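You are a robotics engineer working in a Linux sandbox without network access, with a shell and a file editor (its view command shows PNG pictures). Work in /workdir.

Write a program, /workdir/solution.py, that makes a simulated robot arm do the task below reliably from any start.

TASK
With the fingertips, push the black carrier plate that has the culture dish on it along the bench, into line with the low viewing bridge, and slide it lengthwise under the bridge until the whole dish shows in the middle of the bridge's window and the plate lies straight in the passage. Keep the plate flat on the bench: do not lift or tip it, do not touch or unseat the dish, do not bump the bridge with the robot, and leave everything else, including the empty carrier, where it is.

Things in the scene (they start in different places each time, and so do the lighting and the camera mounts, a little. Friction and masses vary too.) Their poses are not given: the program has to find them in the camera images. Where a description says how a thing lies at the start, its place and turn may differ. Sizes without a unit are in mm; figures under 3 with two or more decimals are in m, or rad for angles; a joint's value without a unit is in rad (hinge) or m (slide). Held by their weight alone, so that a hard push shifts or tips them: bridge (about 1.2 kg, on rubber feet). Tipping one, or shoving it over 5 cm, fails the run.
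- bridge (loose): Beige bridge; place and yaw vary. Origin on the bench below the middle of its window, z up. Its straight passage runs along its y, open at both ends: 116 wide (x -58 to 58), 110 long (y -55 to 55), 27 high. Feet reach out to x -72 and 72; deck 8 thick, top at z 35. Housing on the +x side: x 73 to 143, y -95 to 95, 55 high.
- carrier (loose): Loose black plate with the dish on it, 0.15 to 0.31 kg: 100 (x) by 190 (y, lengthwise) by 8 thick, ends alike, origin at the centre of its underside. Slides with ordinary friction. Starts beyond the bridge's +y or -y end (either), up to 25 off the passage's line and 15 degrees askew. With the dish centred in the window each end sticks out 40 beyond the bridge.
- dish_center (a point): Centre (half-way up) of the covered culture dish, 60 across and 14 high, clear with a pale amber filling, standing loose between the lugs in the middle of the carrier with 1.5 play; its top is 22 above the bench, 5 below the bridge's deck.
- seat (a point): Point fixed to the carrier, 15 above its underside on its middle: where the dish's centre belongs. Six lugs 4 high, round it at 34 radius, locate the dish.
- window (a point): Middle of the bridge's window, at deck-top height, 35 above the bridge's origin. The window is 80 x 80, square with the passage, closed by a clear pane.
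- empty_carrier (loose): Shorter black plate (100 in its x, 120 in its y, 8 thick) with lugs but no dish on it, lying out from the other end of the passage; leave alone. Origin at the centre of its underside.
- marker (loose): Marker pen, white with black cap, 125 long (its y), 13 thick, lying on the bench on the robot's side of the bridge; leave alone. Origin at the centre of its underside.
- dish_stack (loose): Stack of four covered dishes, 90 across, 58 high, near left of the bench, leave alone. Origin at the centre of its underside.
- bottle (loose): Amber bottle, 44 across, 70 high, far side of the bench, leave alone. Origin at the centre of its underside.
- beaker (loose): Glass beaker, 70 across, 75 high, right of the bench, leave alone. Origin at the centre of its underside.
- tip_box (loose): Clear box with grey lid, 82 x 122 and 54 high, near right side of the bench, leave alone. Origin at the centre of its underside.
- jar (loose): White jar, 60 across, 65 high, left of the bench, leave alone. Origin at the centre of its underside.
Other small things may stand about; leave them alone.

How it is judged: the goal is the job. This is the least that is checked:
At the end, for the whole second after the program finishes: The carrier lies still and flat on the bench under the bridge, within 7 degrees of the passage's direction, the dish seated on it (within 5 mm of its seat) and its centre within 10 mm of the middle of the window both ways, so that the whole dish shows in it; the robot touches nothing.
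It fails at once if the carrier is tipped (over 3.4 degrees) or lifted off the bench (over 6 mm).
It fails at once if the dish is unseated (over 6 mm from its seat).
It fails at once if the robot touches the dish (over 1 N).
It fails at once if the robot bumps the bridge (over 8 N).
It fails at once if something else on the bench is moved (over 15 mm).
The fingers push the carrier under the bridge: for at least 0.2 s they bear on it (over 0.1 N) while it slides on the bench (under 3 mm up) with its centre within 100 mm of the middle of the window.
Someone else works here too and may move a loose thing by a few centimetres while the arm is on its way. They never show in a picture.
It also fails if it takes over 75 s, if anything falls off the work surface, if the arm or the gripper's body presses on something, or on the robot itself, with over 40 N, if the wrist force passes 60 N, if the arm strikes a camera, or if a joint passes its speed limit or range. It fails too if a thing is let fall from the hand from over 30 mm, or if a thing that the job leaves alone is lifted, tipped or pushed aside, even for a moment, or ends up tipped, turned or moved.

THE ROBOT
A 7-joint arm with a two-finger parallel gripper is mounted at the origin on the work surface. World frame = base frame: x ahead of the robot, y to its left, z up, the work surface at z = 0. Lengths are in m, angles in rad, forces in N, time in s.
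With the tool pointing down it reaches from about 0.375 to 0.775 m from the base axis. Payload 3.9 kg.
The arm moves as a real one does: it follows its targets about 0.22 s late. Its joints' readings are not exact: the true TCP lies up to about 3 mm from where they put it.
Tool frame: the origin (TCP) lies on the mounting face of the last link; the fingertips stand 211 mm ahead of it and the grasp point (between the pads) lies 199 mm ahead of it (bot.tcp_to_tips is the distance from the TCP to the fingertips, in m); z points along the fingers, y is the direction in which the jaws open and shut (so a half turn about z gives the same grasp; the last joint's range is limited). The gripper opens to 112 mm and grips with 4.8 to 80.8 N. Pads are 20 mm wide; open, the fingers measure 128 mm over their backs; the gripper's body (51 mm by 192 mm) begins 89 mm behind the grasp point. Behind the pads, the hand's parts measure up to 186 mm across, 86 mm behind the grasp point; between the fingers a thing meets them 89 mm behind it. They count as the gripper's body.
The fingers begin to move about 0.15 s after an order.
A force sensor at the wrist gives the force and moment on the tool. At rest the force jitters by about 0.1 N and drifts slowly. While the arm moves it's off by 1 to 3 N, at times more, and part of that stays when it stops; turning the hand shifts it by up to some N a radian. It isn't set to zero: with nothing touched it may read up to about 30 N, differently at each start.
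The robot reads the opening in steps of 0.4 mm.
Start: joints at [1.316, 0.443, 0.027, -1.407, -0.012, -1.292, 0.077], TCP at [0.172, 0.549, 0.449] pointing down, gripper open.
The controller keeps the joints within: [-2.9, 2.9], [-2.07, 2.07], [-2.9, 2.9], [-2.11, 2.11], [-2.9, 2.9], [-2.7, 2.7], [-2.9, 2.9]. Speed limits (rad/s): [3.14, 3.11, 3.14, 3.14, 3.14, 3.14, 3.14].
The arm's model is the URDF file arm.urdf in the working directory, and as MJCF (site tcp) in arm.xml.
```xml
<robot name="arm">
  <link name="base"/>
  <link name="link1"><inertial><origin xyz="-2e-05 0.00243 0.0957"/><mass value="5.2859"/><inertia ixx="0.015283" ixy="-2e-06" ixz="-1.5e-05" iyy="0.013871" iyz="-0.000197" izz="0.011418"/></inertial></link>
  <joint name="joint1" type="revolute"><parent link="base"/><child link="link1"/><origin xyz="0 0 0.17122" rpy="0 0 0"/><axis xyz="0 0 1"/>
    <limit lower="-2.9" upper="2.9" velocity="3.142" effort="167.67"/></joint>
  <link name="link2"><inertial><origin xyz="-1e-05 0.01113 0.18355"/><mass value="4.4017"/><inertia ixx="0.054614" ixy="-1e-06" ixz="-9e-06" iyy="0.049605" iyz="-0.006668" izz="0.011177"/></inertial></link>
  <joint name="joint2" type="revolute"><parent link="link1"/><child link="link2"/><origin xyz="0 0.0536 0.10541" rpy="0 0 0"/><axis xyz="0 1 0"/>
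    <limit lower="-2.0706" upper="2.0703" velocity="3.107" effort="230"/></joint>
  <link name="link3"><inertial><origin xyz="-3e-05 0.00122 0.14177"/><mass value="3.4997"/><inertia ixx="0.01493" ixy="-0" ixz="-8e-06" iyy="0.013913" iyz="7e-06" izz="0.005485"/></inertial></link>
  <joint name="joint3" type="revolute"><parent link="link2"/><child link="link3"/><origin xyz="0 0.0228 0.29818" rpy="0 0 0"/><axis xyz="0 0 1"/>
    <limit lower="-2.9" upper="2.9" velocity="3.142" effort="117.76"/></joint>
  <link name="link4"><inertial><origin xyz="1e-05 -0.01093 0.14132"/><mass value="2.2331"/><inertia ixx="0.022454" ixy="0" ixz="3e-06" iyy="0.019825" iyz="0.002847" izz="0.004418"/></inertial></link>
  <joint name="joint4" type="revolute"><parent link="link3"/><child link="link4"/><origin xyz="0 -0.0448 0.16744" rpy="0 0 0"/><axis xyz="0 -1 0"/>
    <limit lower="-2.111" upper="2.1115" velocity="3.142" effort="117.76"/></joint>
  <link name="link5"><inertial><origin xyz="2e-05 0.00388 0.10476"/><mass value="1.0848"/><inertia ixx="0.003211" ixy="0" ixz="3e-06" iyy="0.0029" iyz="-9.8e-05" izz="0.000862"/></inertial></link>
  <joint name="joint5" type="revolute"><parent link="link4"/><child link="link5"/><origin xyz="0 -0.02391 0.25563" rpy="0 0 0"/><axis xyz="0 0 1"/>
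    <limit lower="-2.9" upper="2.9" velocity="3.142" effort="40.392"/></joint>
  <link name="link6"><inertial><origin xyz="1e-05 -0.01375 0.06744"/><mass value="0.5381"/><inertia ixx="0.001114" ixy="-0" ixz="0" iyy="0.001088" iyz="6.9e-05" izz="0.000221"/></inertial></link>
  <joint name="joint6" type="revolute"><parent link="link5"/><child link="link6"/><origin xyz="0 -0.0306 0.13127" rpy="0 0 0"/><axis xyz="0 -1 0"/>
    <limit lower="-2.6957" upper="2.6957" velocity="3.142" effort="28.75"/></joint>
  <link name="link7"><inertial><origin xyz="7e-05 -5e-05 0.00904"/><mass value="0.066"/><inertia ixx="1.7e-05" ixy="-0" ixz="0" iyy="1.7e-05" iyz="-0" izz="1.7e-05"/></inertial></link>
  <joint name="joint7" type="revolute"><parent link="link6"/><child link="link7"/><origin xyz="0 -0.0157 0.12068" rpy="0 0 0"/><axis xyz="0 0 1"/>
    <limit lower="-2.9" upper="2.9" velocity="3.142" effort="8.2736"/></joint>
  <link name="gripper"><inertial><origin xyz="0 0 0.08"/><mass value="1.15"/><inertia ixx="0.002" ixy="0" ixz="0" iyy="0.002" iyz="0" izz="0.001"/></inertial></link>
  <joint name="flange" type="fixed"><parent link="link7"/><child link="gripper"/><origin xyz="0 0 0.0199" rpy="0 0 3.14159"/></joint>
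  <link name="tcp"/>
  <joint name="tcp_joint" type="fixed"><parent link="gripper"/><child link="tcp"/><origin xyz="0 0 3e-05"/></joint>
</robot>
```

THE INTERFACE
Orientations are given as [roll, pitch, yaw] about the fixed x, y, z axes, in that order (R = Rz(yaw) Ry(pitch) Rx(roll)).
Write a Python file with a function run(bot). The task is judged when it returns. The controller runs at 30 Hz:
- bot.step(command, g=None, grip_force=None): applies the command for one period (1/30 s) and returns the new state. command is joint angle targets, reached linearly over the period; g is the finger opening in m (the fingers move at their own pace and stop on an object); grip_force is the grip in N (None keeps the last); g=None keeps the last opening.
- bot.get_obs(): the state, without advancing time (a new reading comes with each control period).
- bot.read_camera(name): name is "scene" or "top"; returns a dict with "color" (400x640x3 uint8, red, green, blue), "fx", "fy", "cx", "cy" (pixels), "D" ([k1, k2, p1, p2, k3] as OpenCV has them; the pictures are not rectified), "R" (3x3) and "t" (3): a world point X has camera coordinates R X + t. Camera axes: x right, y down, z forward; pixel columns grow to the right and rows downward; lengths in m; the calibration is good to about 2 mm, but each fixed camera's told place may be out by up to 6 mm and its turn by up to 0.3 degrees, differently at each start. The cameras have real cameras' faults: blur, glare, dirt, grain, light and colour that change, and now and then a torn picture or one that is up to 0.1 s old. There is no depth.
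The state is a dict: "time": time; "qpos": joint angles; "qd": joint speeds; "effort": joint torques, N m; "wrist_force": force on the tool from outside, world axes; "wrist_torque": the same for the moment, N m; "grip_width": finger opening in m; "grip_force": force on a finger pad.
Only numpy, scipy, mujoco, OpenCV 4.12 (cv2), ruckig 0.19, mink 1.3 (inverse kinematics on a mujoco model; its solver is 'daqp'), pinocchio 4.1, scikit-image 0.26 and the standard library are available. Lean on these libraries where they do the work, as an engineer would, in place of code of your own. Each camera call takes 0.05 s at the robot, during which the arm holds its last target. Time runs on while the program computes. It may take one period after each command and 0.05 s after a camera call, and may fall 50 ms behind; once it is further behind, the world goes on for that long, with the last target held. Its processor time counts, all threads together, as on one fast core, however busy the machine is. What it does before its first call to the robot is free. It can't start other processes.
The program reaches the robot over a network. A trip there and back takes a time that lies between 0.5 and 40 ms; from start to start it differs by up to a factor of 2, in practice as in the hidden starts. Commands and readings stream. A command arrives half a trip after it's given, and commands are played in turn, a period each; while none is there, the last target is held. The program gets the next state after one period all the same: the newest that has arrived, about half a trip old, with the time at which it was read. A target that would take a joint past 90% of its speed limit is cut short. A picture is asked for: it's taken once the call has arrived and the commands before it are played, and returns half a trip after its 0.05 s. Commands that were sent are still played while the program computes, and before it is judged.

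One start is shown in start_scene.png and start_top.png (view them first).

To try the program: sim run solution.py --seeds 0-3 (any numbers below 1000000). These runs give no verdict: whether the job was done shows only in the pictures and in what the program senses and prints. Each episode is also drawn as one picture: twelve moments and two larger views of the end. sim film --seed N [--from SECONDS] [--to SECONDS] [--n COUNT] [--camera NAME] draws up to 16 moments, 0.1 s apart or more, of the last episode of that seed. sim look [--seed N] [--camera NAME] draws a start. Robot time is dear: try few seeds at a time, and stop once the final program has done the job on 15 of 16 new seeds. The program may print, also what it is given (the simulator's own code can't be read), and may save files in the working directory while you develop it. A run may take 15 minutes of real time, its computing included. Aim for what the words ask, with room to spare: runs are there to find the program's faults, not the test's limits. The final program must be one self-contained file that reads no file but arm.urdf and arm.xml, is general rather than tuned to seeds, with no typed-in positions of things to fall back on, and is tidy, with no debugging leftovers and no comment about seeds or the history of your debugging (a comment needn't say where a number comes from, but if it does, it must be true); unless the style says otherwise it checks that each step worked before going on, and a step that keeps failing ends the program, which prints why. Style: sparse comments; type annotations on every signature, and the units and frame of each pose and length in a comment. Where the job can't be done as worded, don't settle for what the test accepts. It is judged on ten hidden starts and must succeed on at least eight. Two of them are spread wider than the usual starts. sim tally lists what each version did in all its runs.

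View /workdir/start_scene.png

View /workdir/start_top.png

```bash
cd /workdir; ls -la; cat arm.xml; sim --help; nproc
```

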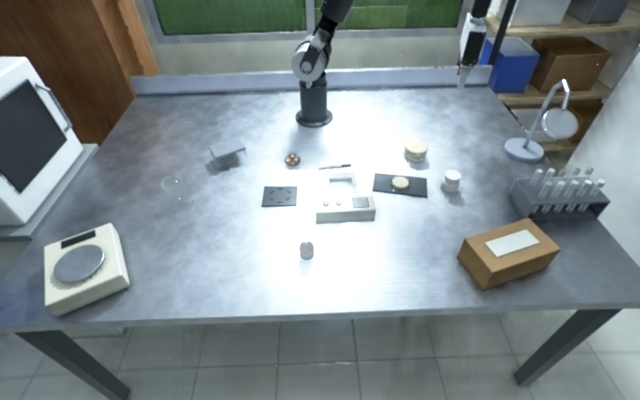

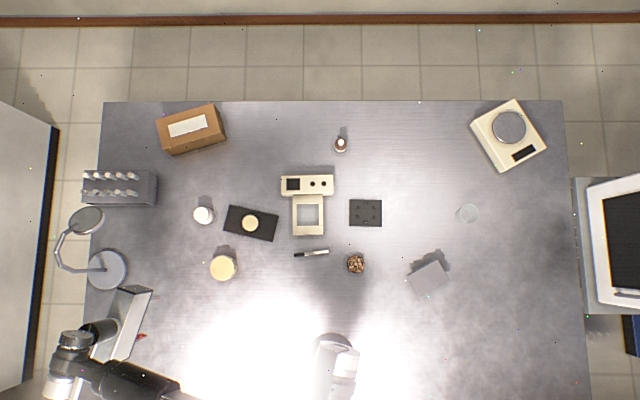

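```text
total 604
drwxr-xr-x  3 agent agent   4096 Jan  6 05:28 .
drwxr-xr-x 23 root  root    4096 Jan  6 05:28 ..
-rw-r--r--  1 agent agent   3466 Jan  1  1970 arm.urdf
-rw-r--r--  1 agent agent   2404 Jan  1  1970 arm.xml
drwxr-xr-x  2 agent agent   4096 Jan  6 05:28 pics
-rw-r--r--  1 agent agent 276382 Jan  1  1970 start_scene.png
-rw-r--r--  1 agent agent 317037 Jan  1  1970 start_top.png
<mujoco model="arm">
  <compiler angle="radian" eulerseq="XYZ"/>
  <worldbody>
    <body name="link1" pos="0 0 0.17122" euler="0 0 0">
      <joint name="joint1" axis="0 0 1" range="-2.9 2.9" armature="4.43"/>
      <inertial pos="-2e-05 0.00243 0.0957" mass="5.2859" fullinertia="0.015283 0.013871 0.011418 -2e-06 -1.5e-05 -0.000197"/>
      <body name="link2" pos="0 0.0536 0.10541" euler="0 0 0">
        <joint name="joint2" axis="0 1 0" range="-2.0706 2.0703" armature="7.36"/>
        <inertial pos="-1e-05 0.01113 0.18355" mass="4.4017" fullinertia="0.054614 0.049605 0.011177 -1e-06 -9e-06 -0.006668"/>
        <body name="link3" pos="0 0.0228 0.29818" euler="0 0 0">
          <joint name="joint3" axis="0 0 1" range="-2.9 2.9" armature="2.54"/>
          <inertial pos="-3e-05 0.00122 0.14177" mass="3.4997" fullinertia="0.01493 0.013913 0.005485 -0 -8e-06 7e-06"/>
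          <body name="link4" pos="0 -0.0448 0.16744" euler="0 0 0">
            <joint name="joint4" axis="0 -1 0" range="-2.111 2.1115" armature="1.55"/>
            <inertial pos="1e-05 -0.01093 0.14132" mass="2.2331" fullinertia="0.022454 0.019825 0.004418 0 3e-06 0.002847"/>
            <body name="link5" pos="0 -0.02391 0.25563" euler="0 0 0">
              <joint name="joint5" axis="0 0 1" range="-2.9 2.9" armature="0.265"/>
              <inertial pos="2e-05 0.00388 0.10476" mass="1.0848" fullinertia="0.003211 0.0029 0.000862 0 3e-06 -9.8e-05"/>
              <body name="link6" pos="0 -0.0306 0.13127" euler="0 0 0">
                <joint name="joint6" axis="0 -1 0" range="-2.6957 2.6957" armature="0.163"/>
                <inertial pos="1e-05 -0.01375 0.06744" mass="0.5381" fullinertia="0.001114 0.001088 0.000221 -0 0 6.9e-05"/>
                <body name="link7" pos="0 -0.0157 0.12068" euler="0 0 0">
                  <joint name="joint7" axis="0 0 1" range="-2.9 2.9" armature="0.0205"/>
                  <inertial pos="7e-05 -5e-05 0.00904" mass="0.066" fullinertia="1.7e-05 1.7e-05 1.7e-05 -0 0 -0"/>
                  <body name="gripper" pos="0 0 0.0199" euler="0 0 3.14159">
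                    <inertial pos="0 0 0.080" mass="1.15" diaginertia="0.002 0.002 0.001"/>
                    <site name="tcp" pos="0 0 3e-05"/>
                  </body>
                </body>
              </body>
            </body>
          </body>
        </body>
      </body>
    </body>
  </worldbody>
</mujoco>usage: sim [-h] {run,look,film,tally} ...

positional arguments:
  {run,look,film,tally}

options:
  -h, --help            show this help message and exit
4
```

```bash
cd /workdir; sim run --help; sim look --help; sim film --help; sim tally --help; ls pics
mkdir -p data; cat > cap.py <<'E'
import numpy as np, pickle, time, os
def run(bot):
    o=bot.get_obs()
    print(o, [a for a in dir(bot) if not a.startswith('_')])
    out={'obs':o,'top':[],'scene':[]}
    for i in range(4):
        for n in('top','scene'):
            out[n].append(bot.read_camera(n))
    for n in('top','scene'):
        print({k:v for k,v in out[n][0].items() if k!='color'})
    k=len(os.listdir('data'))
    pickle.dump(out,open(f'data/cap_{k}_{os.getpid()}.pkl','wb'))
    print(k,bot.get_obs()['time'])
E
sim run cap.py --seeds 0-0; ls data pics
```

```text
usage: sim run [-h] [--seeds SEEDS] [--film] program

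positional arguments:
  program

options:
  -h, --help     show this help message and exit
  --seeds SEEDS
  --film
usage: sim look [-h] [--seed SEED] [--camera CAMERA]

options:
  -h, --help       show this help message and exit
  --seed SEED
  --camera CAMERA
usage: sim film [-h] [--seed SEED] [--from START] [--to STOP] [--n N]
                [--camera CAMERA]

options:
  -h, --help       show this help message and exit
  --seed SEED
  --from START
  --to STOP
  --n N
  --camera CAMERA
usage: sim tally [-h] [program]

positional arguments:
  program

options:
  -h, --help  show this help message and exit
seed 0: ran (1.9 s)
  peaks (forces smoothed over 0.04 s; joint_speed as a share of its limit): {'wrist_N': 0.14, 'joint_speed': 0.0}
  printed:
    {'time': 0.0, 'qpos': array([ 1.31587481,  0.44351284,  0.02753284, -1.40800925, -0.01209928,
           -1.29166057,  0.07704744]), 'qd': array([-6.95867311e-04, -2.97351404e-04, -7.63661820e-04, -3.84620764e-04,
           -5.74032157e-05,  1.98997747e-03,  4.76398615e-05]), 'effort': array([-1.18671670e-02, -3.28605582e+01, -1.50161421e+00,  1.77744106e+01,
           -7.28449836e-01, -1.92432147e-02,  1.18086688e-02]), 'wrist_force': array([ 2.19035382,  4.18836249, -7.01413559]), 'wrist_torque': array([ 0.10379249, -0.1338487 , -0.05092717]), 'grip_force': 0.0, 'grip_width': 0.111936} ['IKError', 'get_obs', 'read_camera', 'step', 'tcp_to_tips']
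    {'fx': 391.81, 'fy': 391.29, 'cx': 319.48, 'cy': 198.18, 'D': array([-0.05131,  0.06301, -0.00028,  0.00131, -0.0217 ]), 'R': array([[-0.00730121, -0.99997277,  0.00107597],
           [-0.98437086,  0.00699796, -0.17596887],
           [ 0.17595655, -0.00234394, -0.98439514]]), 't': array([0.01946919, 0.57811927, 1.33172986])}
    {'fx': 352.43333333333334, 'fy': 352.43333333333334, 'cx': 319.5, 'cy': 199.5, 'D': array([-0.05,  0.06,  0.  ,  0.  ,  0.  ]), 'R': array([[ 0.01667764,  0.99984259,  0.0060547 ],
           [ 0.70706585, -0.00751205, -0.70710781],
           [-0.70695102,  0.01607396, -0.70707983]]), 't': array([-0.04116971, -0.36469402,  1.58335911])}
    0 0.5917
1 run
data:
cap_0_948.pkl

pics:
```

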